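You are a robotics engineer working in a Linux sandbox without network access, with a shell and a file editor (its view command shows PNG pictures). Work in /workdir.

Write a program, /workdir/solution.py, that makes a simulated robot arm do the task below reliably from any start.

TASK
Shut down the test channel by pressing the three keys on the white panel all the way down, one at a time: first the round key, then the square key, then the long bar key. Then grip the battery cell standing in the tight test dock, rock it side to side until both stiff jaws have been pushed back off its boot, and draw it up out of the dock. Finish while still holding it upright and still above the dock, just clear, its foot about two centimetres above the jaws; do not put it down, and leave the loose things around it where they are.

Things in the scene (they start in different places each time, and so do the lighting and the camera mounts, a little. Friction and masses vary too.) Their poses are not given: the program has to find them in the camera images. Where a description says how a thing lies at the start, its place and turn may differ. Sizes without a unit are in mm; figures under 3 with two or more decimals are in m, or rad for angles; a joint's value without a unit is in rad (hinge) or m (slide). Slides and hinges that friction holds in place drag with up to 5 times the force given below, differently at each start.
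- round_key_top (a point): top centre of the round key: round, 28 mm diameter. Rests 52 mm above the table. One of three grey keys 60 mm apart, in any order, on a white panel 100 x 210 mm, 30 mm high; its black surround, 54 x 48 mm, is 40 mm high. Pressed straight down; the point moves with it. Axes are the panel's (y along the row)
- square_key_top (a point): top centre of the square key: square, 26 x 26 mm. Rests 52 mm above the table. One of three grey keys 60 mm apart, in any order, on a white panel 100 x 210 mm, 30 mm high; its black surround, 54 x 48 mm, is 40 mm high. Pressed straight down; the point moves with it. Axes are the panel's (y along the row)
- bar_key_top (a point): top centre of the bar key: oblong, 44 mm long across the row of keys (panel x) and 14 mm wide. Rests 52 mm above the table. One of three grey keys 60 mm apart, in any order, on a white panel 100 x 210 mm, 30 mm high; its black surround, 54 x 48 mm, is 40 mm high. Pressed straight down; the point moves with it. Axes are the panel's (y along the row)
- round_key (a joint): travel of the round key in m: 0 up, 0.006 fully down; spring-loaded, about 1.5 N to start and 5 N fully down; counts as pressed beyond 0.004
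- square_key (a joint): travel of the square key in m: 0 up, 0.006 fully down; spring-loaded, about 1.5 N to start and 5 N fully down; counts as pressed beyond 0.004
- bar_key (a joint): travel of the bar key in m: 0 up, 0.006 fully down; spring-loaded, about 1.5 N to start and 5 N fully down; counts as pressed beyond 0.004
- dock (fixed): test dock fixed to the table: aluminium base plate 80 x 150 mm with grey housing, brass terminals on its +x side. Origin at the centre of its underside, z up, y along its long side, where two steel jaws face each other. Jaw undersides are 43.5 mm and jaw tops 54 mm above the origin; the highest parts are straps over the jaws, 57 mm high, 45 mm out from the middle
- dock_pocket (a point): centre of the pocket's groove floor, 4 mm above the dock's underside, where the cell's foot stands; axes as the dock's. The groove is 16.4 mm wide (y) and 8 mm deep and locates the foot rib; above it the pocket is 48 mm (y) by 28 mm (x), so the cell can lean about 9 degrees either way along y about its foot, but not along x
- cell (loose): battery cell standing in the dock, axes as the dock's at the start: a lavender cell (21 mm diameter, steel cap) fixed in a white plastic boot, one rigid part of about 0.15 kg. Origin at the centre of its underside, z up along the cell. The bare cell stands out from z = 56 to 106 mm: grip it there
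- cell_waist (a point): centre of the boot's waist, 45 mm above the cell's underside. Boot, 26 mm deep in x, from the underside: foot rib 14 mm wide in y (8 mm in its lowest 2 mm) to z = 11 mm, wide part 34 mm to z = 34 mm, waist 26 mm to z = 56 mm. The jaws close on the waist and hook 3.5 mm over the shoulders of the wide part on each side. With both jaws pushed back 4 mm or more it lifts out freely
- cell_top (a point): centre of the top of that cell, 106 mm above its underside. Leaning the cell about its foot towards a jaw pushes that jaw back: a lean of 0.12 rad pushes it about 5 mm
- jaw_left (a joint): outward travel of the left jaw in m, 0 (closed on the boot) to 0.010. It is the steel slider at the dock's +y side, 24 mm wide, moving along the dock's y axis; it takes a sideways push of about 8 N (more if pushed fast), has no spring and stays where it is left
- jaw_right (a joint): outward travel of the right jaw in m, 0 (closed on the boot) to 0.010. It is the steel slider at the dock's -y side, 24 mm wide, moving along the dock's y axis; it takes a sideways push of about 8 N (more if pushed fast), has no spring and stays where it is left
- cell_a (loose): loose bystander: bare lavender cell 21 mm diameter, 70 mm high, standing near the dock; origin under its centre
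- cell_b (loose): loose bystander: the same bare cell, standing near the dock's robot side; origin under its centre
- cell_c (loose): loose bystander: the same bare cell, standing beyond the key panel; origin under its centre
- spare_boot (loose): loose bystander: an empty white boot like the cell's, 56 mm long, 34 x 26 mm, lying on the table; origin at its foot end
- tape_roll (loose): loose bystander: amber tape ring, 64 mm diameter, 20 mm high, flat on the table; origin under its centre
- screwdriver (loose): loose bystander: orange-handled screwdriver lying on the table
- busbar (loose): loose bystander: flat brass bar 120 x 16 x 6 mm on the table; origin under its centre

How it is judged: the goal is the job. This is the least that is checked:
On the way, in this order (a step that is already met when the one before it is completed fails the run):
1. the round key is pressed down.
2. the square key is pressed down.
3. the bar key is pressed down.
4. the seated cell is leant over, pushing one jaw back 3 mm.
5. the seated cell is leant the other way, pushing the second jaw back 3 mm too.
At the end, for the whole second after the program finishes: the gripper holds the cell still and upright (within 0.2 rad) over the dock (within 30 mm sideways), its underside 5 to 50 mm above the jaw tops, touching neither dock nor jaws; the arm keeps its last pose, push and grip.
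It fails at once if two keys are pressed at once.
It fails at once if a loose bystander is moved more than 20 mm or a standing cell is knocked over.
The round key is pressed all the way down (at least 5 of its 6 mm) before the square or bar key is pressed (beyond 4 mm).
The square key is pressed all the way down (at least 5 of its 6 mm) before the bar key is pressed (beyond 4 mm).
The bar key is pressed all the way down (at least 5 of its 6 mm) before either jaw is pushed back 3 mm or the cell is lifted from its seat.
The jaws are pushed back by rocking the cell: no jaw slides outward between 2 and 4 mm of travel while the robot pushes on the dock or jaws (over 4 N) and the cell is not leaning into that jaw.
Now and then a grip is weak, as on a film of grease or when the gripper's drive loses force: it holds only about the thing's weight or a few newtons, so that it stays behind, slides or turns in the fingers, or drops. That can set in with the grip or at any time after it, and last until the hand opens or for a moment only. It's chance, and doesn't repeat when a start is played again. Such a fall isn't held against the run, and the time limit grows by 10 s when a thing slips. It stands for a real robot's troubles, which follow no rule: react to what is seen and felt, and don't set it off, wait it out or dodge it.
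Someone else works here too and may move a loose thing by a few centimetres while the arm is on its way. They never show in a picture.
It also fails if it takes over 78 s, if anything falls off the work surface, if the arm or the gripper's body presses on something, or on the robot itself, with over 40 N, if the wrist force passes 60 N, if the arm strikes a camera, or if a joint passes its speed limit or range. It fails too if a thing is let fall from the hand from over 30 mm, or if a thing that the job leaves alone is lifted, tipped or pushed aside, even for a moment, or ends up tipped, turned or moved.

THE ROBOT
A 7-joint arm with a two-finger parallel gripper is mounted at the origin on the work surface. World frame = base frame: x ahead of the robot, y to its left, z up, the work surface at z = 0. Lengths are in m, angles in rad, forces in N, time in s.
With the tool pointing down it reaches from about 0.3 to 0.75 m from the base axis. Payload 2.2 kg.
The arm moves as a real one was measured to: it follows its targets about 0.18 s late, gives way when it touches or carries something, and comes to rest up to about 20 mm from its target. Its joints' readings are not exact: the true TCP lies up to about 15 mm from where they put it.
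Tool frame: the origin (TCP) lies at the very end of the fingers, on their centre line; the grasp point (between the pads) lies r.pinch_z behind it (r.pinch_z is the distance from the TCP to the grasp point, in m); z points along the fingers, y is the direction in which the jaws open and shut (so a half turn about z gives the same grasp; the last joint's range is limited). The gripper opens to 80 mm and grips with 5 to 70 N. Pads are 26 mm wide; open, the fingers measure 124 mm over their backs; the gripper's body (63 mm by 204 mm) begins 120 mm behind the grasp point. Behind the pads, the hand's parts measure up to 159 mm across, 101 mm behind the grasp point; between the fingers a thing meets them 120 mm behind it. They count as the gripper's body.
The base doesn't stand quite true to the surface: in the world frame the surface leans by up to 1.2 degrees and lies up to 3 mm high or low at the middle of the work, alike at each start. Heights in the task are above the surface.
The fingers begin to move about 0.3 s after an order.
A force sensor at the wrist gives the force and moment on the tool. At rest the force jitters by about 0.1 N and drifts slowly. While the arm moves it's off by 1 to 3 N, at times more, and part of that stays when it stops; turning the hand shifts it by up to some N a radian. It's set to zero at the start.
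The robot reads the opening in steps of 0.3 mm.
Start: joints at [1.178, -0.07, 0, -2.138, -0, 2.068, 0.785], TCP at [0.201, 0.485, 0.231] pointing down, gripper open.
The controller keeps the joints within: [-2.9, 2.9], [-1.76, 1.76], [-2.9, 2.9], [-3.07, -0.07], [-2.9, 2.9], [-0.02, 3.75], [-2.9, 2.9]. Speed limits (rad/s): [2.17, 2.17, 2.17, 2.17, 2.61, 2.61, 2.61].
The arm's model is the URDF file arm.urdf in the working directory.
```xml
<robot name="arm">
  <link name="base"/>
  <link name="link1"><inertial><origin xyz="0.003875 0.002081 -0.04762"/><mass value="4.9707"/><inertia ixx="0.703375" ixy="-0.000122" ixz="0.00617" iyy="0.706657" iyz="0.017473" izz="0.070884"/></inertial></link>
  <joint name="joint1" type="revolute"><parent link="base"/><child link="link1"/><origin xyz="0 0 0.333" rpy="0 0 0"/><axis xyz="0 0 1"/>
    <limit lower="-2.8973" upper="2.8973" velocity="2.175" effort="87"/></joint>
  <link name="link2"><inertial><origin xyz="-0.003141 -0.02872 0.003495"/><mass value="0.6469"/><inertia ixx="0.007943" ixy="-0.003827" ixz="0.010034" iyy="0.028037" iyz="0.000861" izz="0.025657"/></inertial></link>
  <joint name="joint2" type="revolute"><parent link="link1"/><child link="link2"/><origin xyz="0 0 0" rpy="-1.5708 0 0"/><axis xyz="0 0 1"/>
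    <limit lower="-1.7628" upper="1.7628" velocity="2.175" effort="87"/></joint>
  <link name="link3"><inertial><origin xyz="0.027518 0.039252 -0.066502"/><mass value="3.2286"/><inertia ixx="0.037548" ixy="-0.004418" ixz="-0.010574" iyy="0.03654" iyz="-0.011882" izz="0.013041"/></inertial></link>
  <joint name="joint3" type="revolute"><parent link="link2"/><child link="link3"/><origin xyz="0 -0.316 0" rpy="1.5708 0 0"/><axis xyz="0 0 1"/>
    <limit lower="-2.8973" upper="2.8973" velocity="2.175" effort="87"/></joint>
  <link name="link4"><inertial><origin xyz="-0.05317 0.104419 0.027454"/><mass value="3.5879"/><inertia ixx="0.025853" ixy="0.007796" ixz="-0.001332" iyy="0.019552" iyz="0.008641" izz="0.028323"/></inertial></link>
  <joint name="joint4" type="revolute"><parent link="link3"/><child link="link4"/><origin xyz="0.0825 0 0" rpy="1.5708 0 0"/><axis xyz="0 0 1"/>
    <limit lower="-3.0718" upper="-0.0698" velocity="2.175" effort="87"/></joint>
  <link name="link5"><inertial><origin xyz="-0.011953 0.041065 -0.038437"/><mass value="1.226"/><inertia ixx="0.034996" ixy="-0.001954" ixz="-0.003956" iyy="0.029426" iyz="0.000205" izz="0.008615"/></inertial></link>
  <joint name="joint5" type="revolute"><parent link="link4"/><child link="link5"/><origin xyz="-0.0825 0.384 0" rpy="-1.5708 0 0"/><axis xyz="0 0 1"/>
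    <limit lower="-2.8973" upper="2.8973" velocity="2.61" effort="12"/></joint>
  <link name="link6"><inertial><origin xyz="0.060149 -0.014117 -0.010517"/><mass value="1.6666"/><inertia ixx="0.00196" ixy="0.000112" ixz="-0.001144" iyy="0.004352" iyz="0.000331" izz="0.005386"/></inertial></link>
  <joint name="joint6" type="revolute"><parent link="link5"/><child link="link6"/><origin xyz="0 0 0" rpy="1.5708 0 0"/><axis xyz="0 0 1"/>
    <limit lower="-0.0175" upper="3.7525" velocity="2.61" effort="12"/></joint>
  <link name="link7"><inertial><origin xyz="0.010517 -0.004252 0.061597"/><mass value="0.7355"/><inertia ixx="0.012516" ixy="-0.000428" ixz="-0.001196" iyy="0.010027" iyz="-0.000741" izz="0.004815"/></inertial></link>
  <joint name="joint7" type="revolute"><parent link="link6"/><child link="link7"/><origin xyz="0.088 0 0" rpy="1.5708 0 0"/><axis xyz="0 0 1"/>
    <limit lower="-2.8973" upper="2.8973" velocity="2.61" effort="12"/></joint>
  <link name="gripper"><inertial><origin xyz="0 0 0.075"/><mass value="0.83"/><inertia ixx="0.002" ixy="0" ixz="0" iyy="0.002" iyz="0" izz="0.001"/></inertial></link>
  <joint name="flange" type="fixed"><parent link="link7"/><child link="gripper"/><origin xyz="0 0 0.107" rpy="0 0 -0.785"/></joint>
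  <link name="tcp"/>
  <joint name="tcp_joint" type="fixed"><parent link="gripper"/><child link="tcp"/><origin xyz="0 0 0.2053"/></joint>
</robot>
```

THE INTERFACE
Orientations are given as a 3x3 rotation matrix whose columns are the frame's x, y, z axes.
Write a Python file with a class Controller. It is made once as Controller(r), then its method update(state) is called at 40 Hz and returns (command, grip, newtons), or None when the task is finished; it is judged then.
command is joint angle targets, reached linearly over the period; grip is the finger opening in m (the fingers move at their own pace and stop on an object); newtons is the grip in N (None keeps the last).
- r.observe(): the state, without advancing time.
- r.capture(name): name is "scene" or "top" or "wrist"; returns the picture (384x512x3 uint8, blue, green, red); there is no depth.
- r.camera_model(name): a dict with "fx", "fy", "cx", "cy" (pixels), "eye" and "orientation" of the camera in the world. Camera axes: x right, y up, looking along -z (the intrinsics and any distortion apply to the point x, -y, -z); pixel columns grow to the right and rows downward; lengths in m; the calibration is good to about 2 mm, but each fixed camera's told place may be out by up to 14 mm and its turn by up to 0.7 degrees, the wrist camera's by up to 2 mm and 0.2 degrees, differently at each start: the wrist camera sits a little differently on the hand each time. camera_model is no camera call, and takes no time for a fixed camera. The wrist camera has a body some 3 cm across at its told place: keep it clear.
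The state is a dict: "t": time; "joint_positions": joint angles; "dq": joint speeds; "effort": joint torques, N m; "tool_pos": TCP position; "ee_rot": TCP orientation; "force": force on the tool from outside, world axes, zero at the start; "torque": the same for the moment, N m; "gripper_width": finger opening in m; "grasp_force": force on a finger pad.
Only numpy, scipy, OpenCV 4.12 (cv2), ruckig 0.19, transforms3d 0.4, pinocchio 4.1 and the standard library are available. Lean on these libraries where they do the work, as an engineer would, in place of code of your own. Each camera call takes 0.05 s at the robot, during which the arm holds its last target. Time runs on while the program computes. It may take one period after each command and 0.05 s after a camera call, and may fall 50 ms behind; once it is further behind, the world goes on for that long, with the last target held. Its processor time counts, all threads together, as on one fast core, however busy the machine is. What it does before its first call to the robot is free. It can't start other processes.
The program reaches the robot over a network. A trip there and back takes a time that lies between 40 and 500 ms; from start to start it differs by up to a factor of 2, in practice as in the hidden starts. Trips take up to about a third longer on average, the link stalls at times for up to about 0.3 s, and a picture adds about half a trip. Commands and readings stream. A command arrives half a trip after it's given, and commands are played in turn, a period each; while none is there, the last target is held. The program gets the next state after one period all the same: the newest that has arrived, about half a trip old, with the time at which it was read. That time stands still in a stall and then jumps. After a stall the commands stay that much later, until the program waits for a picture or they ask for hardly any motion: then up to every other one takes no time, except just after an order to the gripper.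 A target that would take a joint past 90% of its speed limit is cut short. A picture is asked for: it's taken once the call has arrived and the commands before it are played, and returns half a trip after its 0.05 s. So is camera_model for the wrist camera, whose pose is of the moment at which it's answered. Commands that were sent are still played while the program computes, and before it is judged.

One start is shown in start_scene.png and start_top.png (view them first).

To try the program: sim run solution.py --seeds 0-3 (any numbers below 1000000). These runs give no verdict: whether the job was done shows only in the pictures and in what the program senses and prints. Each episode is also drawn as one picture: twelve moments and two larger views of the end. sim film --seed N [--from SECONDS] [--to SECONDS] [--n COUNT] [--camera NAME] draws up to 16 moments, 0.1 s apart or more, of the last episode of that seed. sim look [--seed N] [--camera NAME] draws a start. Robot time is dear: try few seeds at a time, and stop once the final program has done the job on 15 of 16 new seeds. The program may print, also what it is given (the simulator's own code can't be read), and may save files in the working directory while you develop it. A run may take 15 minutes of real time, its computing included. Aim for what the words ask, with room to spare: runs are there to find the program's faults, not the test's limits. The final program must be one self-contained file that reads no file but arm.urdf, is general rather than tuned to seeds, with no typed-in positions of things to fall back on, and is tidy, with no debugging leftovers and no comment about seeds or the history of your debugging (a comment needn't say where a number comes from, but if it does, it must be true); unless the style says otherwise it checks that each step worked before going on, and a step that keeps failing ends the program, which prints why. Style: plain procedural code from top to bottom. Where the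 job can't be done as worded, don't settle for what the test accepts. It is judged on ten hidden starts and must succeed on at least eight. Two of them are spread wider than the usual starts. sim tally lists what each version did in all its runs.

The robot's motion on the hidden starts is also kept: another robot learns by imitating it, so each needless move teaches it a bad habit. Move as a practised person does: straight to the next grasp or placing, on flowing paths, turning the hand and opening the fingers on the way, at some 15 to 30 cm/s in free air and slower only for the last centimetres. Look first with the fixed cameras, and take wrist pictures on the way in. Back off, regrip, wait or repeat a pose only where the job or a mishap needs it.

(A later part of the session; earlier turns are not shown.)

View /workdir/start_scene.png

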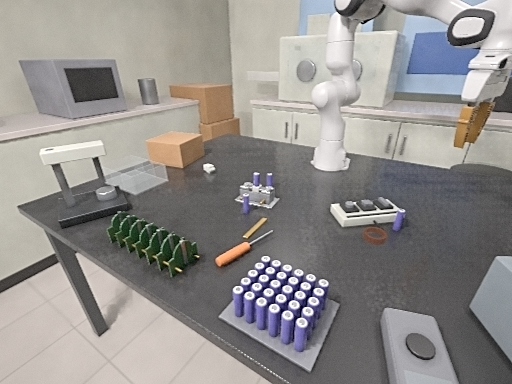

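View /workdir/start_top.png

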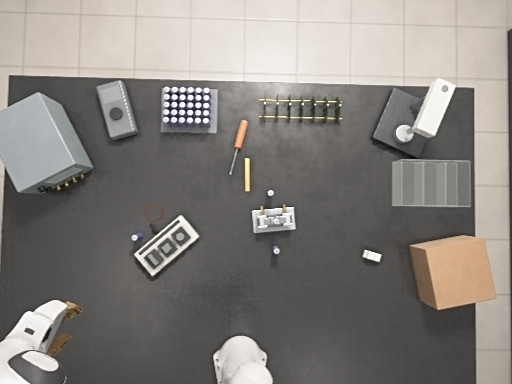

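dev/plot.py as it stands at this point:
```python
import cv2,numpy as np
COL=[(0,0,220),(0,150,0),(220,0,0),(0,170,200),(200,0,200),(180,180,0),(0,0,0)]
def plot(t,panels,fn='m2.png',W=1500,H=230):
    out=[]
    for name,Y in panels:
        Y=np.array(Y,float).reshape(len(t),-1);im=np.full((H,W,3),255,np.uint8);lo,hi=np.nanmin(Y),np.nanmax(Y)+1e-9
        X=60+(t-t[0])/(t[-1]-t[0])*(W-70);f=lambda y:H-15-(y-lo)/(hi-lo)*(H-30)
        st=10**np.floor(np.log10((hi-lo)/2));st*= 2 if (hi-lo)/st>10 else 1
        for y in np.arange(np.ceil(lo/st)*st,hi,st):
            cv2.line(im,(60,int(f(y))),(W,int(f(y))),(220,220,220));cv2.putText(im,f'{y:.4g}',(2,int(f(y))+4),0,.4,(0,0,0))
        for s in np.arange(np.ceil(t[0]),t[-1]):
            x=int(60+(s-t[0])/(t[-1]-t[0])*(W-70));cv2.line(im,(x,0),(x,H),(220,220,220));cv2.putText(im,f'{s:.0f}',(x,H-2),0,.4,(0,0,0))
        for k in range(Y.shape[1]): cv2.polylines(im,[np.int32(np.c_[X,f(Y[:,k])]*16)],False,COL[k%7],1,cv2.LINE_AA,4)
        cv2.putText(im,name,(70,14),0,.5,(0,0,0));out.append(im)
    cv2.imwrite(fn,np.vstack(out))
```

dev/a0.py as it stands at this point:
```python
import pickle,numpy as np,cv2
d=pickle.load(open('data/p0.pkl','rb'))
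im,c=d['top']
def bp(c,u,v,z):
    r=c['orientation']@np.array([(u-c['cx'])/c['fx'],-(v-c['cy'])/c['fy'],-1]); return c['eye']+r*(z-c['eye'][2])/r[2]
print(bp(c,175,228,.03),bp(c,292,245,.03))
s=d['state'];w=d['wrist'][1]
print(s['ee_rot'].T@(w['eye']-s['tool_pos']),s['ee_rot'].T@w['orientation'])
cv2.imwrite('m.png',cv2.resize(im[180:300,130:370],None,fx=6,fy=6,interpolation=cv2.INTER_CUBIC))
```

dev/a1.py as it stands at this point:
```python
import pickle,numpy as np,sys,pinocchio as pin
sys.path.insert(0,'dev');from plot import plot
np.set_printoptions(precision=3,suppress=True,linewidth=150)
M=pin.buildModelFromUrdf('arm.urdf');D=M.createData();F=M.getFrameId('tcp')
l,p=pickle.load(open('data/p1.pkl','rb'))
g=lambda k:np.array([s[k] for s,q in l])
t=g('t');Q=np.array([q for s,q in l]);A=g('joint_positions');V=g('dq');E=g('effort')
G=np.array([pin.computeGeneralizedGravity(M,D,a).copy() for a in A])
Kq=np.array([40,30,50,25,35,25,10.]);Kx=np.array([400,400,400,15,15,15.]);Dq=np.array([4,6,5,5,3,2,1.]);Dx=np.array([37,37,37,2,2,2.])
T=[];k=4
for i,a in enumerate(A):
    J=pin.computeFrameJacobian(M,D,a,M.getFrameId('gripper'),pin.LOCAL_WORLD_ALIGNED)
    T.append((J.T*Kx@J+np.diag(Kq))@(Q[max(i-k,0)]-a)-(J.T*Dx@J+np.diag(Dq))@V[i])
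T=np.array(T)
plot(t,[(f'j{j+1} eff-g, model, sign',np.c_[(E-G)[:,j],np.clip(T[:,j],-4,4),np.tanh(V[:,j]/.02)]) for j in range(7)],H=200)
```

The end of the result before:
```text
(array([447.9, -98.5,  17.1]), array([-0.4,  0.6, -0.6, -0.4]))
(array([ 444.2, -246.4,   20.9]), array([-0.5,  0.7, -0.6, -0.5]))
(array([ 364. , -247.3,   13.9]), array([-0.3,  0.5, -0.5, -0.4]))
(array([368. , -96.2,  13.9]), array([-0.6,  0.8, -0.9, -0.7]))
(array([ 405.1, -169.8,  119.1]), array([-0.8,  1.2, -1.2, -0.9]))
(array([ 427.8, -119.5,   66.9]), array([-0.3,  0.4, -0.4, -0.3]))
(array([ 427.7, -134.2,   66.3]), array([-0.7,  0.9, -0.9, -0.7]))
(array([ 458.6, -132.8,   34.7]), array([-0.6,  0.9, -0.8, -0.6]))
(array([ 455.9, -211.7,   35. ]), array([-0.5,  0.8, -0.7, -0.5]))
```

```bash
cd /workdir; cat > solution.py <<'E'
"""Press the round, square and bar keys, then rock the cell free of its dock and hold it above."""
from collections import deque
from itertools import permutations
from types import SimpleNamespace

import cv2
import numpy as np
import pinocchio as pin
from scipy.optimize import least_squares
from scipy.spatial.transform import Rotation

cv2.setNumThreads(1)

DT = 0.025
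MM = 0.001
UP = np.array([0.0, 0.0, 1.0])
TRIES = 3

# Key panel, in its own frame.
PANEL_TOP, SURROUND_TOP, KEY_TOP, KEY_TRAVEL = 0.030, 0.040, 0.052, 0.006
KEY_X, KEY_YS = -0.008, (-0.060, 0.0, 0.060)
KEY_ORDER = ("round", "square", "bar")

# Dock and seated cell, in the dock's frame.
PLATE_TOP, FOOT_Z, JAW_TOP, CELL_TOP = 0.007, 0.004, 0.054, 0.110
CELL_DIAMETER, CAP_RADIUS = 0.021, 0.009

# How the job is done.
PRESS_FORCE = 9.0
HOP = 0.020
GRIP_Z, GRIP_OPENING, GRIP_FORCE = 0.068, 0.052, 65.0
LEAN = 0.14
LIFT = JAW_TOP - FOOT_Z + 0.021

# The arm acts as springs on its joints and flange, with dry friction and some sag.
JOINT_STIFFNESS = np.array([40.0, 30.0, 50.0, 25.0, 35.0, 25.0, 10.0])
FLANGE_STIFFNESS = np.array([400.0, 400.0, 400.0, 15.0, 15.0, 15.0])
JOINT_FRICTION = np.array([0.9, 1.0, 0.7, 0.9, 0.7, 0.55, 0.48])
SAG_FORCE = 2.8
MOVING_JOINTS = [0, 1, 3, 4, 5, 6]

MODEL = pin.buildModelFromUrdf("arm.urdf")
DATA = MODEL.createData()
TCP, FLANGE = MODEL.getFrameId("tcp"), MODEL.getFrameId("gripper")


class Failure(Exception):
    """A step of the job that could not be done."""


# ---------------------------------------------------------------- geometry

def turn(yaw):
    return Rotation.from_euler("z", yaw).as_matrix()


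def yaw_of(rot):
    return np.arctan2(rot[1, 0], rot[0, 0])


def hand_down(rot):
    """Tool pointing down, opening along the y axis of rot, its camera away from the base."""
    yaw = (yaw_of(rot) + np.pi / 2) % np.pi - np.pi / 2
    return turn(yaw) @ np.diag([1.0, -1.0, -1.0])


def place(pose, points):
    return np.asarray(points) @ pose.rotation.T + pose.translation


def project(cam, points):
    v = (points - cam["eye"]) @ cam["orientation"]
    return np.stack([cam["cx"] - cam["fx"] * v[..., 0] / v[..., 2],
                     cam["cy"] + cam["fy"] * v[..., 1] / v[..., 2]], axis=-1)


def sample(image, pixels):
    return cv2.remap(image, pixels.astype(np.float32), None, cv2.INTER_LINEAR,
                     borderMode=cv2.BORDER_REPLICATE)


def rectangle(x, y, z, half_x, half_y, spacing=0.005):
    """Points along a level rectangle, with their outward normals: rows of six."""
    rows = []
    for side in (-1, 1):
        for s in np.linspace(-1, 1, int(2 * half_y / spacing) + 2)[1:-1]:
            rows.append([x + side * half_x, y + s * half_y, z, side, 0, 0])
        for s in np.linspace(-1, 1, int(2 * half_x / spacing) + 2)[1:-1]:
            rows.append([x + s * half_x, y + side * half_y, z, 0, side, 0])
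    return np.array(rows, float)


def circle(x, y, z, radius, count=36):
    angles = np.linspace(0, 2 * np.pi, count, endpoint=False)
    normals = np.c_[np.cos(angles), np.sin(angles), np.zeros(count)]
    return np.c_[[x, y, z] + radius * normals, normals]


# ---------------------------------------------------------------- vision

def make_thing(name, half_size, height, patches, light_outlines, dark_outlines):
    """Patches (x, y, half x, half y, brightness, brassiness) serve the search, outlines the fit.

    All normals end up pointing from light to dark."""
    edges = light_outlines + [rows * [1, 1, 1, -1, -1, -1] for rows in dark_outlines]
    return SimpleNamespace(name=name, half_size=half_size, height=height, patches=patches,
                           edges=np.vstack(edges))


PANEL = make_thing(
    "key panel", (0.062, 0.117), PANEL_TOP + 0.004,
    [(0, 0, 0.050, 0.105, 1.0, 0), (0.038, 0, 0.0055, 0.090, 0.0, 0)]
    + [(KEY_X, y, 0.027, 0.024, 0.0, 0) for y in KEY_YS]
    + [(KEY_X, y, 0.013, 0.011, 0.4, 0) for y in KEY_YS],
    [rectangle(0, 0, PANEL_TOP, 0.050, 0.105)],
    [rectangle(0.038, 0, PANEL_TOP, 0.0055, 0.090, 0.010)]
    + [rectangle(KEY_X, y, SURROUND_TOP, 0.027, 0.024, 0.010) for y in KEY_YS])
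DOCK = make_thing(
    "dock", (0.062, 0.090), 0.015,
    [(0, 0, 0.040, 0.075, 1.0, 0), (0, 0, 0.020, 0.036, 0.6, 0)]
    + [(0.037, y, 0.015, 0.005, 0.8, 1.5) for y in (-0.039, 0.039)],
    [rectangle(0, 0, PLATE_TOP, 0.040, 0.075, 0.004), circle(0, 0, CELL_TOP, CAP_RADIUS)], [])


def grey(image):
    return cv2.cvtColor(image, cv2.COLOR_BGR2GRAY).astype(np.float32) / 255


def template(thing, cell):
    """The thing from above, in brightness and brassiness; rows run along x, columns along y."""
    fine = 4
    rows, cols = (2 * round(half / cell) + 1 for half in thing.half_size)
    x, y = ((np.arange(n * fine) - (n * fine - 1) / 2) * cell / fine for n in (rows, cols))
    picture = np.zeros((len(x), len(y), 2), np.float32)
    for px, py, half_x, half_y, *colour in thing.patches:
        picture[np.ix_(abs(x - px) < half_x, abs(y - py) < half_y)] = colour
    return cv2.resize(picture, (cols, rows), interpolation=cv2.INTER_AREA)


def detail(picture, cell):
    """Take out slow changes of brightness, such as glare on the table."""
    return picture - cv2.blur(picture, (2 * round(0.016 / cell) + 1,) * 2)


def search(thing, image, cam, centre, reach, yaws, cell):
    """Best match of the thing's template within reach of centre: (score, pose)."""
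    blue, green, red = cv2.split(image.astype(np.float32) / 255)
    features = cv2.merge([grey(image), 2 * np.clip(np.minimum(red, green) - blue - 0.05, 0, 1)])
    wanted = detail(template(thing, cell), cell)
    steps = round(reach / cell)
    rows, cols = wanted.shape[0] + 2 * steps, wanted.shape[1] + 2 * steps
    corners = np.float32([[0, 0], [cols - 1, 0], [cols - 1, rows - 1], [0, rows - 1]])
    local = np.c_[(corners[:, ::-1] - [(rows - 1) / 2, (cols - 1) / 2]) * cell, [thing.height] * 4]
    best = (-1.0, None)
    for yaw in yaws:
        frame = pin.SE3(turn(yaw), np.asarray(centre, float))
        warp = cv2.getPerspectiveTransform(np.float32(project(cam, place(frame, local))), corners)
        view = cv2.warpPerspective(features, warp, (cols, rows), borderMode=cv2.BORDER_REPLICATE)
        scores = cv2.matchTemplate(detail(view, cell), wanted, cv2.TM_CCORR_NORMED)
        _, score, _, (col, row) = cv2.minMaxLoc(scores)
        if score > best[0]:
            shift = [(row - steps) * cell, (col - steps) * cell, 0]
            best = (score, pin.SE3(frame.rotation, place(frame, shift)))
    return best


def edge_steps(picture, cam, pose, edges, reach):
    """Drop in brightness across each model edge, at offsets of up to reach pixels."""
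    pixels = project(cam, place(pose, edges[:, :3]))
    normals = project(cam, place(pose, edges[:, :3] + MM * edges[:, 3:])) - pixels
    normals /= np.linalg.norm(normals, axis=1, keepdims=True)
    offsets = np.arange(-reach - 0.75, reach + 0.8, 0.25)
    profiles = sample(picture, pixels[:, None] + offsets[None, :, None] * normals[:, None])
    return pixels, normals, offsets[3:-3], profiles[:, :-6] - profiles[:, 6:]


def fit_edges(thing, picture, cam, pose):
    """Refine a pose on the thing's edges: (share of the edges that agree, pose)."""
    def pose_of(x):
        return pin.SE3(pin.exp3(np.r_[x[3:5], 0]) @ turn(x[5]), x[:3])

    def misfit(x, points, seen, normals):
        across = np.sum((project(cam, place(pose_of(x), points)) - seen) * normals, axis=1)
        return np.r_[across, x[3:5] * 25]

    x = np.r_[pose.translation, 0, 0, yaw_of(pose.rotation)]
    for reach in (7, 5, 3, 2):
        pixels, normals, offsets, steps = edge_steps(picture, cam, pose_of(x), thing.edges, reach)
        clear = steps.max(axis=1) > 0.05
        if clear.mean() < 0.3:
            return 0.0, pose
        seen = pixels + offsets[steps.argmax(axis=1), None] * normals
        fit = least_squares(misfit, x, args=(thing.edges[clear, :3], seen[clear], normals[clear]),
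                            loss="cauchy", f_scale=reach / 4, x_scale=[1, 1, 3, 10, 10, 10],
                            max_nfev=8)
        x = fit.x
    return np.sum(abs(fit.fun[:-2]) < 1.0) / len(thing.edges), pose_of(x)


def find_from_above(thing, image, cam):
    """Rough pose of a thing anywhere in the arm's reach, from the top camera."""
    score, pose = search(thing, image, cam, [0.52, 0, 0], 0.42,
                         np.radians(np.arange(-84, 85, 7)), 0.005)
    if score < 0.4:
        raise Failure(f"the {thing.name} is not in the top picture")
    return pose


def find_from_wrist(thing, image, cam, guess):
    """Exact pose of a thing near its guess, or None if the picture does not bear one out."""
    yaws = yaw_of(guess.rotation) + np.radians(np.arange(-10, 11, 2.5))
    _, pose = search(thing, image, cam, guess.translation, 0.05, yaws, 0.002)
    agreement, pose = fit_edges(thing, grey(image), cam, pose)
    plausible = abs(pose.translation[2]) < 0.03 and pose.rotation[2, 2] > np.cos(0.08)
    return pose if agreement > 0.5 and plausible else None


def read_keys(image, cam, panel):
    """Top centre of each key by name, or None if their shapes cannot be told apart."""
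    picture = grey(image)
    shifts = [[x * MM, y * MM, 0, 0, 0, 0] for x in np.arange(-2, 2.1, 0.5)
              for y in np.arange(-2, 2.1, 0.5)]
    scores = {}
    for y in KEY_YS:
        outlines = {"round": circle(KEY_X, y, KEY_TOP, 0.014),
                    "square": rectangle(KEY_X, y, KEY_TOP, 0.013, 0.013, 0.002),
                    "bar": rectangle(KEY_X, y, KEY_TOP, 0.022, 0.007, 0.002)}
        for name, outline in outlines.items():
            edges = np.vstack([outline + shift for shift in shifts])
            steps = edge_steps(picture, cam, panel, edges, 0)[3].reshape(len(shifts), -1)
            scores[name, y] = np.sqrt(np.clip(steps, 0, None)).mean(axis=1).max()
    ranked = sorted(((sum(scores[pair] for pair in zip(KEY_ORDER, ys)), ys)
                     for ys in permutations(KEY_YS)), reverse=True)
    if ranked[0][0] < 1.05 * ranked[1][0]:
        return None
    return {name: place(panel, [KEY_X, y, KEY_TOP]) for name, y in zip(KEY_ORDER, ranked[0][1])}
E
cat > dev/t_top.py <<'E'
import sys,pickle,time;sys.path.insert(0,'.')
from solution import *
c=pickle.load(open('data/p0.pkl','rb'))['top'][1]
out=[];R=[]
for i in range(120):
    im=cv2.imread(f'data/top/{i}.png');v=im.copy();row=[];t=time.process_time()
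    for th in (PANEL,DOCK):
        s,p=search(th,im,c,[.52,0,0],.42,np.radians(np.arange(-84,85,7)),.005)
        row+=[s,*p.translation[:2],np.degrees(yaw_of(p.rotation))]
        for u in project(c,place(p,th.edges[:,:3])): cv2.circle(v,tuple(np.int32(u.round())),0,(0,0,255) if th is PANEL else (0,255,0))
    R.append(row+[time.process_time()-t]);out.append(v[130:290,110:370])
R=np.array(R);np.set_printoptions(precision=3,suppress=True,linewidth=150);print(R.min(0),R.max(0),np.sort(R[:,0])[:8],np.sort(R[:,4])[:8],sep='\n')
o=list(np.argsort(R[:,0])[:12])+list(np.argsort(R[:,4])[:24]);print(o)
cv2.imwrite('m.png',np.vstack([np.hstack([out[j] for j in o[i*6:i*6+6]]) for i in range(6)]))
l,p=pickle.load(open('data/p1.pkl','rb'))
for i,th,g in ((1,PANEL,[.47,.25,0]),(2,PANEL,[.47,.25,0]),(3,DOCK,[.41,-.155,0]),(4,DOCK,[.41,-.155,0]),(5,DOCK,[.41,-.155,0])):
    t=time.process_time();s,q=search(th,p[i][0],p[i][1],g,.05,np.radians(np.arange(-10,11,2.5)),.002);a,q=fit_edges(th,grey(p[i][0]),p[i][1],q)
    print(s,a,q.translation*1e3,pin.log3(q.rotation),place(q,[0,0,.08])*1e3,th is PANEL and read_keys(p[i][0],p[i][1],q),time.process_time()-t)
E
python3 dev/t_top.py
```

View /workdir/m.png

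```text
[  0.648   0.406   0.025 -49.      0.37    0.405  -0.373 -28.      0.855]
[ 0.915  0.661  0.347 49.     0.624  0.707 -0.028 21.     1.043]
[0.648 0.651 0.661 0.67  0.68  0.681 0.684 0.685]
[0.37  0.417 0.43  0.439 0.449 0.454 0.459 0.465]
[np.int64(18), np.int64(107), np.int64(26), np.int64(85), np.int64(94), np.int64(58), np.int64(19), np.int64(40), np.int64(100), np.int64(84), np.int64(39), np.int64(44), np.int64(60), np.int64(31), np.int64(20), np.int64(11), np.int64(80), np.int64(36), np.int64(63), np.int64(42), np.int64(61), np.int64(24), np.int64(54), np.int64(14), np.int64(17), np.int64(44), np.int64(77), np.int64(109), np.int64(90), np.int64(108), np.int64(15), np.int64(100), np.int64(114), np.int64(2), np.int64(75), np.int64(98)]
0.8356344699859619 0.9722222222222222 [475.315 242.781   6.198] [-0.    -0.008 -0.132] [474.659 242.837  86.196] {'round': array([0.467, 0.244, 0.058]), 'square': array([0.459, 0.184, 0.058]), 'bar': array([0.475, 0.303, 0.058])} 0.1654133239999993
0.7349870800971985 0.8888888888888888 [474.064 242.72    4.928] [-0.001 -0.02  -0.128] [472.495 242.906  84.913] {'round': array([0.465, 0.244, 0.057]), 'square': array([0.457, 0.184, 0.057]), 'bar': array([0.473, 0.303, 0.057])} 0.16051488099999744
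0.6542563438415527 0.9666666666666667 [ 405.115 -173.848   10.533] [-0.018 -0.008 -0.031] [ 404.507 -172.372   90.518] False 0.12717030500000703
0.5516109466552734 0.8333333333333334 [ 405.265 -172.352    8.617] [-0.017 -0.015 -0.026] [ 404.067 -170.986   88.597] False 0.12573814900000002
0.5496997237205505 0.9066666666666666 [ 406.614 -171.919    8.573] [-0.023 -0.004 -0.027] [ 406.301 -170.112   88.552] False 0.12685318299999437
```

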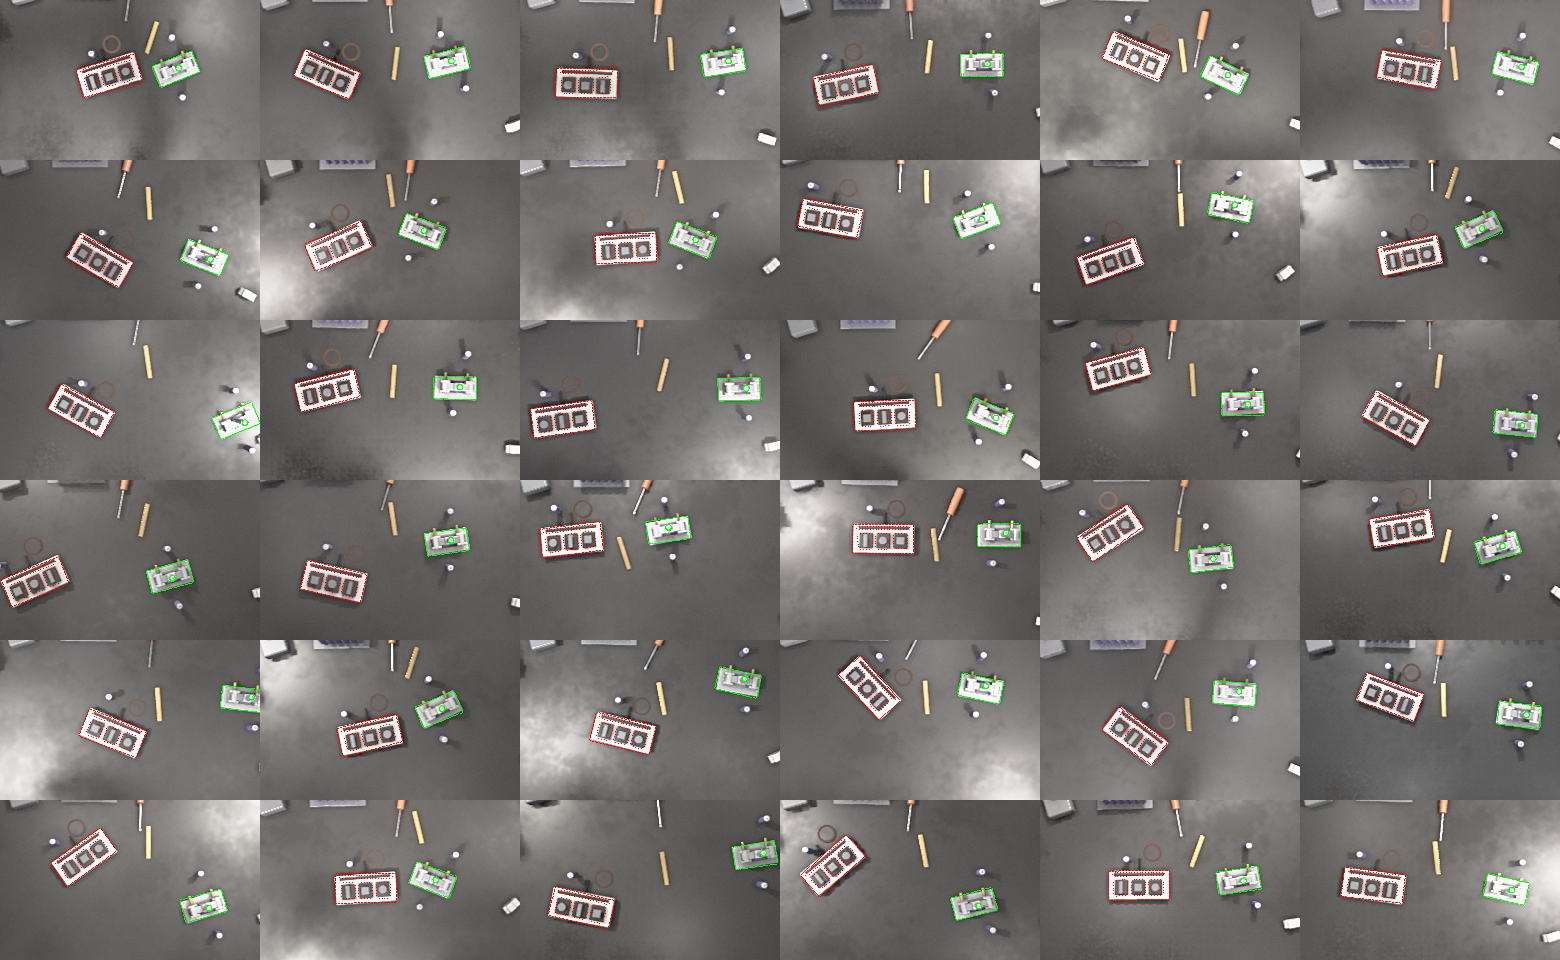

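```bash
cd /workdir; cat >> solution.py <<'E'


def find_cap(image, cam, top, axes):
    """How far the held cell's top has moved from where it was gripped, along the given axes."""
    picture = grey(image)
    ring = circle(0, 0, 0, CAP_RADIUS, 24)
    shifts = MM * np.array([[x, y, z] for x in np.arange(-10, 10.1, 0.5) for y in (-1, -0.5, 0, 0.5, 1)
                            for z in range(-40, 9, 2)])
    frame = pin.SE3(axes, top)
    inner, outer = (sample(picture, project(cam, place(frame, shifts[:, None] + ring[:, :3] + side * ring[:, 3:])))
                    for side in (-0.8 * MM, 0.8 * MM))
    scores = np.clip(inner - outer, -0.15, 0.15).mean(axis=1)
    return shifts[scores.argmax()], scores.max()


# ---------------------------------------------------------------- arm

def jacobian(q, frame):
    return pin.computeFrameJacobian(MODEL, DATA, q, frame, pin.LOCAL_WORLD_ALIGNED)


def inverse_kinematics(q, pos, rot):
    q = q.copy()
    for _ in range(3):
        pin.framesForwardKinematics(MODEL, DATA, q)
        now = DATA.oMf[TCP]
        error = np.r_[pos - now.translation, pin.log3(rot @ now.rotation.T)]
        q[MOVING_JOINTS] += np.linalg.solve(jacobian(q, TCP)[:, MOVING_JOINTS], error)
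    if np.any(q < MODEL.lowerPositionLimit + 0.05) or np.any(q > MODEL.upperPositionLimit - 0.05):
        raise Failure("a pose is out of the arm's reach")
    return q


def make_arm(r):
    """The arm's state and what is being asked of it."""
    state = r.observe()
    cam = r.camera_model("wrist")
    q, pos, rot = (state[key].copy() for key in ("joint_positions", "tool_pos", "ee_rot"))
    return SimpleNamespace(
        r=r, state=state, forces=deque([state["force"]], maxlen=3), lens=cam,
        mount=pin.SE3(rot, pos).actInv(pin.SE3(cam["orientation"], cam["eye"])),
        pos=pos, rot=rot, push=np.zeros(3), opening=0.08, grip=20.0, free=True,
        q=q, past=deque([q] * 22, maxlen=22), heading=np.zeros(7), drag=np.zeros(7), trim=np.zeros(7))


def command(arm):
    """Joint targets that bring the tool to arm.pos and arm.rot, pushing with arm.push.

    The targets lead the wanted joint angles by the stretch that the arm's springs need to
    overcome friction and sag and to give the push. In free air the rest is trimmed away."""
    q = inverse_kinematics(arm.q, arm.pos, arm.rot)
    flange = jacobian(q, FLANGE)
    stiffness = np.diag(JOINT_STIFFNESS) + flange.T * FLANGE_STIFFNESS @ flange

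    arm.heading = np.clip(arm.heading + (q - arm.q) / 0.001, -1, 1)
    arm.drag += 0.35 * (arm.heading * JOINT_FRICTION - arm.drag)
    arm.past.append(q)
    arm.q = q
    if arm.free:
        past = np.array(arm.past)
        errors = past[:-7] - arm.state["joint_positions"]
        error = errors[np.linalg.norm(errors, axis=1).argmin()]
        calm = 1 / (1 + (np.linalg.norm(past[-1] - past[0]) / 0.15) ** 2)
        arm.trim = np.clip(arm.trim + 1.5 * DT * calm * stiffness @ error,
                           -1.5 * JOINT_FRICTION, 1.5 * JOINT_FRICTION)

    torque = arm.drag + arm.trim + SAG_FORCE * flange[2] + jacobian(q, TCP)[:3].T @ arm.push
    return q + np.linalg.solve(stiffness, torque), arm.opening, arm.grip


def force(arm):
    return np.mean(arm.forces, axis=0)


def ease(u):
    u = np.clip(u, 0, 1)
    return u ** 3 * (10 - 15 * u + 6 * u * u)


def ticks(seconds):
    """The time at the end of each period that fits in the given time."""
    return DT * np.arange(1, int(np.ceil(seconds / DT)) + 1)


def glide(arm, legs, rot=None):
    """Go through overlapping legs (goal, start time, duration), so that corners are rounded."""
    start, start_rot = arm.pos, arm.rot
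    shifts = np.diff([start] + [goal for goal, _, _ in legs], axis=0)
    twist = np.zeros(3) if rot is None else pin.log3(rot @ start_rot.T)
    end = max(begin + span for _, begin, span in legs)
    for t in ticks(end):
        arm.pos = start + np.array([ease((t - begin) / span) for _, begin, span in legs]) @ shifts
        arm.rot = pin.exp3(twist * ease(t / end)) @ start_rot
        yield t


def travel_time(arm, goal, rot):
    angle = np.linalg.norm(pin.log3(rot @ arm.rot.T))
    return max(0.5 + np.linalg.norm(goal - arm.pos) / 0.26, 1.3 * angle)


def settle(arm):
    """Let the arm catch up with its targets."""
    for t in ticks(1.0):
        speed = np.linalg.norm(jacobian(arm.q, TCP)[:3] @ arm.state["dq"])
        if t > 0.2 and speed < 0.015:
            return
        yield


def photograph(arm):
    """A wrist picture and the camera that took it."""
    image = arm.r.capture("wrist")
    arm.state = arm.r.observe()
    pose = pin.SE3(arm.state["ee_rot"], arm.state["tool_pos"]) * arm.mount
    return image, dict(arm.lens, eye=pose.translation, orientation=pose.rotation)


def go_to_view(arm, pose, height, opening):
    """Rise clear of what stands about, then hover where the fingers leave a thing in view."""
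    rot = hand_down(pose.rotation)
    goal = pose.translation - 0.025 * rot[:, 0] + height * UP
    rise = max(goal[2] - arm.pos[2], 0.0)
    wait = 0.3 if rise > 0.02 else 0.0
    legs = [(arm.pos + rise * UP, 0, 0.8), (goal, wait, travel_time(arm, goal - rise * UP, rot))]
    for t in glide(arm, legs, rot):
        if t > 2 * wait:
            arm.opening = opening
        yield
    yield from settle(arm)


# ---------------------------------------------------------------- keys

def locate_keys(arm, guess):
    for attempt in range(TRIES):
        yield from go_to_view(arm, guess, (0.14, 0.18, 0.12)[attempt], 0.0)
        image, cam = photograph(arm)
        panel = find_from_wrist(PANEL, image, cam, guess)
        if panel is not None:
            guess = panel
            keys = read_keys(image, cam, panel)
            if keys is not None:
                return panel, keys
    raise Failure("the keys cannot be made out in the wrist picture")


def press(arm, top, rot):
    """Arc over to a key with the fingers shut and push it to its stop; True if it got there."""
    bottom = top - KEY_TRAVEL * UP
    if arm.pos[2] < top[2] + HOP:
        across = 0.45 + np.linalg.norm((top - arm.pos)[:2]) / 0.22
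        legs = [(np.r_[arm.pos[:2], top[2] + HOP], 0, 0.45), (top + HOP * UP, 0.22, across),
                (bottom, across + 0.1, 0.7)]
    else:
        legs = [(top + HOP * UP, 0, 0.8), (bottom, 0.55, 0.7)]
    rest = force(arm)[2]
    for _ in glide(arm, legs, rot):
        arm.push = 0.6 * arm.push
        height = arm.pos[2] - top[2]
        arm.free = height > 0.003 and abs(arm.push[2]) < 0.3
        if arm.free:
            rest += 0.25 * (force(arm)[2] - rest)
        if height < -0.6 * KEY_TRAVEL and np.linalg.norm((arm.pos - top)[:2]) < MM and _ > 0.5:
            break
        yield
    start = arm.pos
    for t in ticks(2.0):
        arm.pos = start + (bottom - start) * min(t / 0.15, 1)
        arm.push = -UP * min(35 * t, PRESS_FORCE + 6 * t)
        yield
        if min(f[2] for f in arm.forces) - rest > PRESS_FORCE:
            miss = rot.T @ (arm.state["tool_pos"] - bottom)
            print("press", np.round(miss / MM, 1), t)
            return bool(np.all(abs(miss) < [0.010, 0.006, 0.004]))
    return False


# ---------------------------------------------------------------- cell

def locate_dock(arm, guess):
    for attempt in range(TRIES):
        yield from go_to_view(arm, guess, (0.15, 0.19, 0.17)[attempt], GRIP_OPENING)
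        image, cam = photograph(arm)
        dock = find_from_wrist(DOCK, image, cam, guess)
        if dock is not None:
            return dock
    raise Failure("the dock cannot be made out in the wrist picture")
E
python3 - <<'E'
s=open('solution.py').read()
s=s.replace("""    rise = max(goal[2] - arm.pos[2], 0.0)
""","""    rise = max(goal[2] - arm.pos[2], 0.0)
""").replace("""        if t > 2 * wait:
            arm.opening = opening
""","""        arm.push = 0.6 * arm.push
        if t > 2 * wait:
            arm.opening, arm.free = opening, True
""")
open('solution.py','w').write(s)
E
cp solution.py dev/base1.py
cat > dev/tail1.py <<'E'

import pickle
def job(arm):
    r=arm.r
    image,cam=r.capture("top"),r.camera_model("top")
    pg,dg=(find_from_above(t,image,cam) for t in (PANEL,DOCK))
    panel,keys=yield from locate_keys(arm,pg)
    print(panel.translation,pg.translation)
    for n in KEY_ORDER:
        print(n,(yield from press(arm,keys[n],hand_down(panel.rotation))),arm.state['t'])
    dg.translation=dg.translation+panel.translation-pg.translation
    dock=yield from locate_dock(arm,dg)
    print(dock.translation,dg.translation,pin.log3(dock.rotation))
    rot=hand_down(dock.rotation);g=place(dock,[0,0,.085])-(.085-GRIP_Z)*UP
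    for t in glide(arm,[(g+.045*UP,0,.6),(g,.3,.9)],rot): yield
    yield from settle(arm)
    print('grasp err',rot.T@(arm.state['tool_pos']-g)/MM,pin.log3(arm.state['ee_rot']@rot.T))
    arm.opening=0;arm.grip=GRIP_FORCE;arm.free=False
    for t in ticks(1.0): yield
    photograph(arm)
    foot=place(dock,[0,0,FOOT_Z]);ax=rot[:,0];side=np.cross(ax,UP)
    a0=0;f0=0
    for a1,T,f1 in ((.17,1.5,10),(-.17,2.5,-10),(0,1.2,0)):
        for t in ticks(T+.6):
            a=a0+(a1-a0)*ease(t/T);R=pin.exp3(ax*a);arm.pos=foot+R@(g-foot);arm.rot=R@rot
            arm.push=side*10*np.clip(a/.05,-1,1)*(a*a1>0)-2*UP if a1 else -2*UP
            yield
        a0=a1
        print('lean',pin.log3(arm.state['ee_rot']@rot.T)@ax,rot.T@(arm.state['tool_pos']-g)/MM,arm.state['force'])
        photograph(arm)
    arm.push=1.5*UP
    for t in glide(arm,[(g+LIFT*UP,0,1.6)]): yield
    for t in ticks(.6): yield
    print('lift err',rot.T@(arm.state['tool_pos']-arm.pos)/MM)
    photograph(arm)

class Controller:
    def __init__(self, r):
        self.arm = make_arm(r)
        self.steps = job(self.arm)

    def update(self, state):
        self.arm.state = state
        self.arm.forces.append(state["force"])
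        try:
            next(self.steps)
            return command(self.arm)
        except StopIteration:
            return None
        except Failure as failure:
            print(f"Stopped: {failure}.")
            return None
E
cat > dev/logger.py <<'E'

import pickle as _pk, os as _os
np.set_printoptions(precision=4,suppress=True,linewidth=150)
_LOG=[];_PICS=[]
_ph=photograph
def photograph(arm):
    o=_ph(arm);_PICS.append((o[0],o[1],arm.state));return o
_C=Controller
class Controller(_C):
    def update(self,st):
        try: o=_C.update(self,st)
        except Exception:
            import traceback;traceback.print_exc();o=None
        a=self.arm
        if o is None:
            n=len([f for f in _os.listdir('data') if f.startswith('run')]);
            import random;fn=f'data/run{n:03d}_{random.SystemRandom().randrange(1000):03d}.pkl';print(fn)
            _pk.dump((_LOG,_PICS),open(fn,'wb'))
        else: _LOG.append(dict(a.state,cmd=o[0],q=a.q,pos=a.pos,rot=a.rot,push=a.push,trim=a.trim,drag=a.drag,opening=o[1]))
        return o
E
cat > dev/show.py <<'E'
import pickle,cv2,numpy as np,sys,glob,pinocchio as pin
sys.path.insert(0,'dev');from plot import plot
fn=sorted(glob.glob('data/run'+(sys.argv[1] if len(sys.argv)>1 else '')+'*'))[-1];print(fn)
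l,p=pickle.load(open(fn,'rb'))
if len(sys.argv)>2: l=[s for s in l if float(sys.argv[2])<s['t']<float(sys.argv[3])]
g=lambda k:np.array([s[k] for s in l]);t=g('t')
P=g('pos');A=g('tool_pos');Pd=np.array([np.interp(t-.25,t,P[:,j]) for j in range(3)]).T
tilt=lambda R:np.c_[R[:,0,2],R[:,1,2]]
plot(t,[('z ref, meas',np.c_[P[:,2],A[:,2]].clip(0,.16)*1e3),('pos err mm',((A-Pd)*1e3).clip(-8,8)),('tilt',np.c_[tilt(g('rot')),tilt(g('ee_rot'))]),('F',g('force')),('T',g('torque')),('w mm, grasp N',np.c_[g('gripper_width')*1e3,g('grasp_force')]),('trim',g('trim')),('speed',np.linalg.norm(np.gradient(A,axis=0),axis=1).clip(0,.015)*40)],H=190)
im=[x[0] for x in p];im+=[im[0]*0]*(-len(im)%3)
cv2.imwrite('m.png',np.vstack([np.hstack(im[i:i+3]) for i in range(0,len(im),3)]))
E
cat dev/base1.py dev/tail1.py dev/logger.py > dev/run.py; sim run dev/run.py --seeds 0; python3 dev/show.py
```

View /workdir/m.png

View /workdir/m2.png

```text
seed 0: ran (25.72 s, 0.83 s of it while the program computed)
  peaks (forces smoothed over 0.04 s; joint_speed as a share of its limit): {'wrist_N': 13.9, 'joint_speed': 0.4}
  printed:
    [0.4756 0.2427 0.0059] [0.4748 0.2474 0.    ]
    press [-1.6 -0.7  1.8] 0.45
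    round True 4.6667
    press [-0.9  1.5  1.9] 0.45
    square True 6.475
    press [-1.4 -1.7  1.6] 0.42500000000000004
    bar True 8.525
    [ 0.4045 -0.1723  0.0088] [ 0.4058 -0.1618  0.0059] [-0.02   -0.0101 -0.0262]
    grasp err [ 0.4364 -0.4641  1.8898] [ 0.0011  0.002  -0.001 ]
    lean 0.16721660655626294 [-1.4234 12.5765  1.4324] [2.466  6.4029 2.2606]
    lean -0.16621514696531323 [  2.5286 -14.8765   2.2115] [  3.3287 -11.7534   2.2086]
    lean 0.00034408547344488773 [ 0.1084 -1.0023  3.518 ] [ 3.5109 -2.6551 -0.1889]
    lift err [ 1.0779 -0.0504  0.1374]
    data/run000_700.pkl
seed 0 drawn, picture: /workdir/pics/film_3_0.png
1 run
data/run000_700.pkl
```

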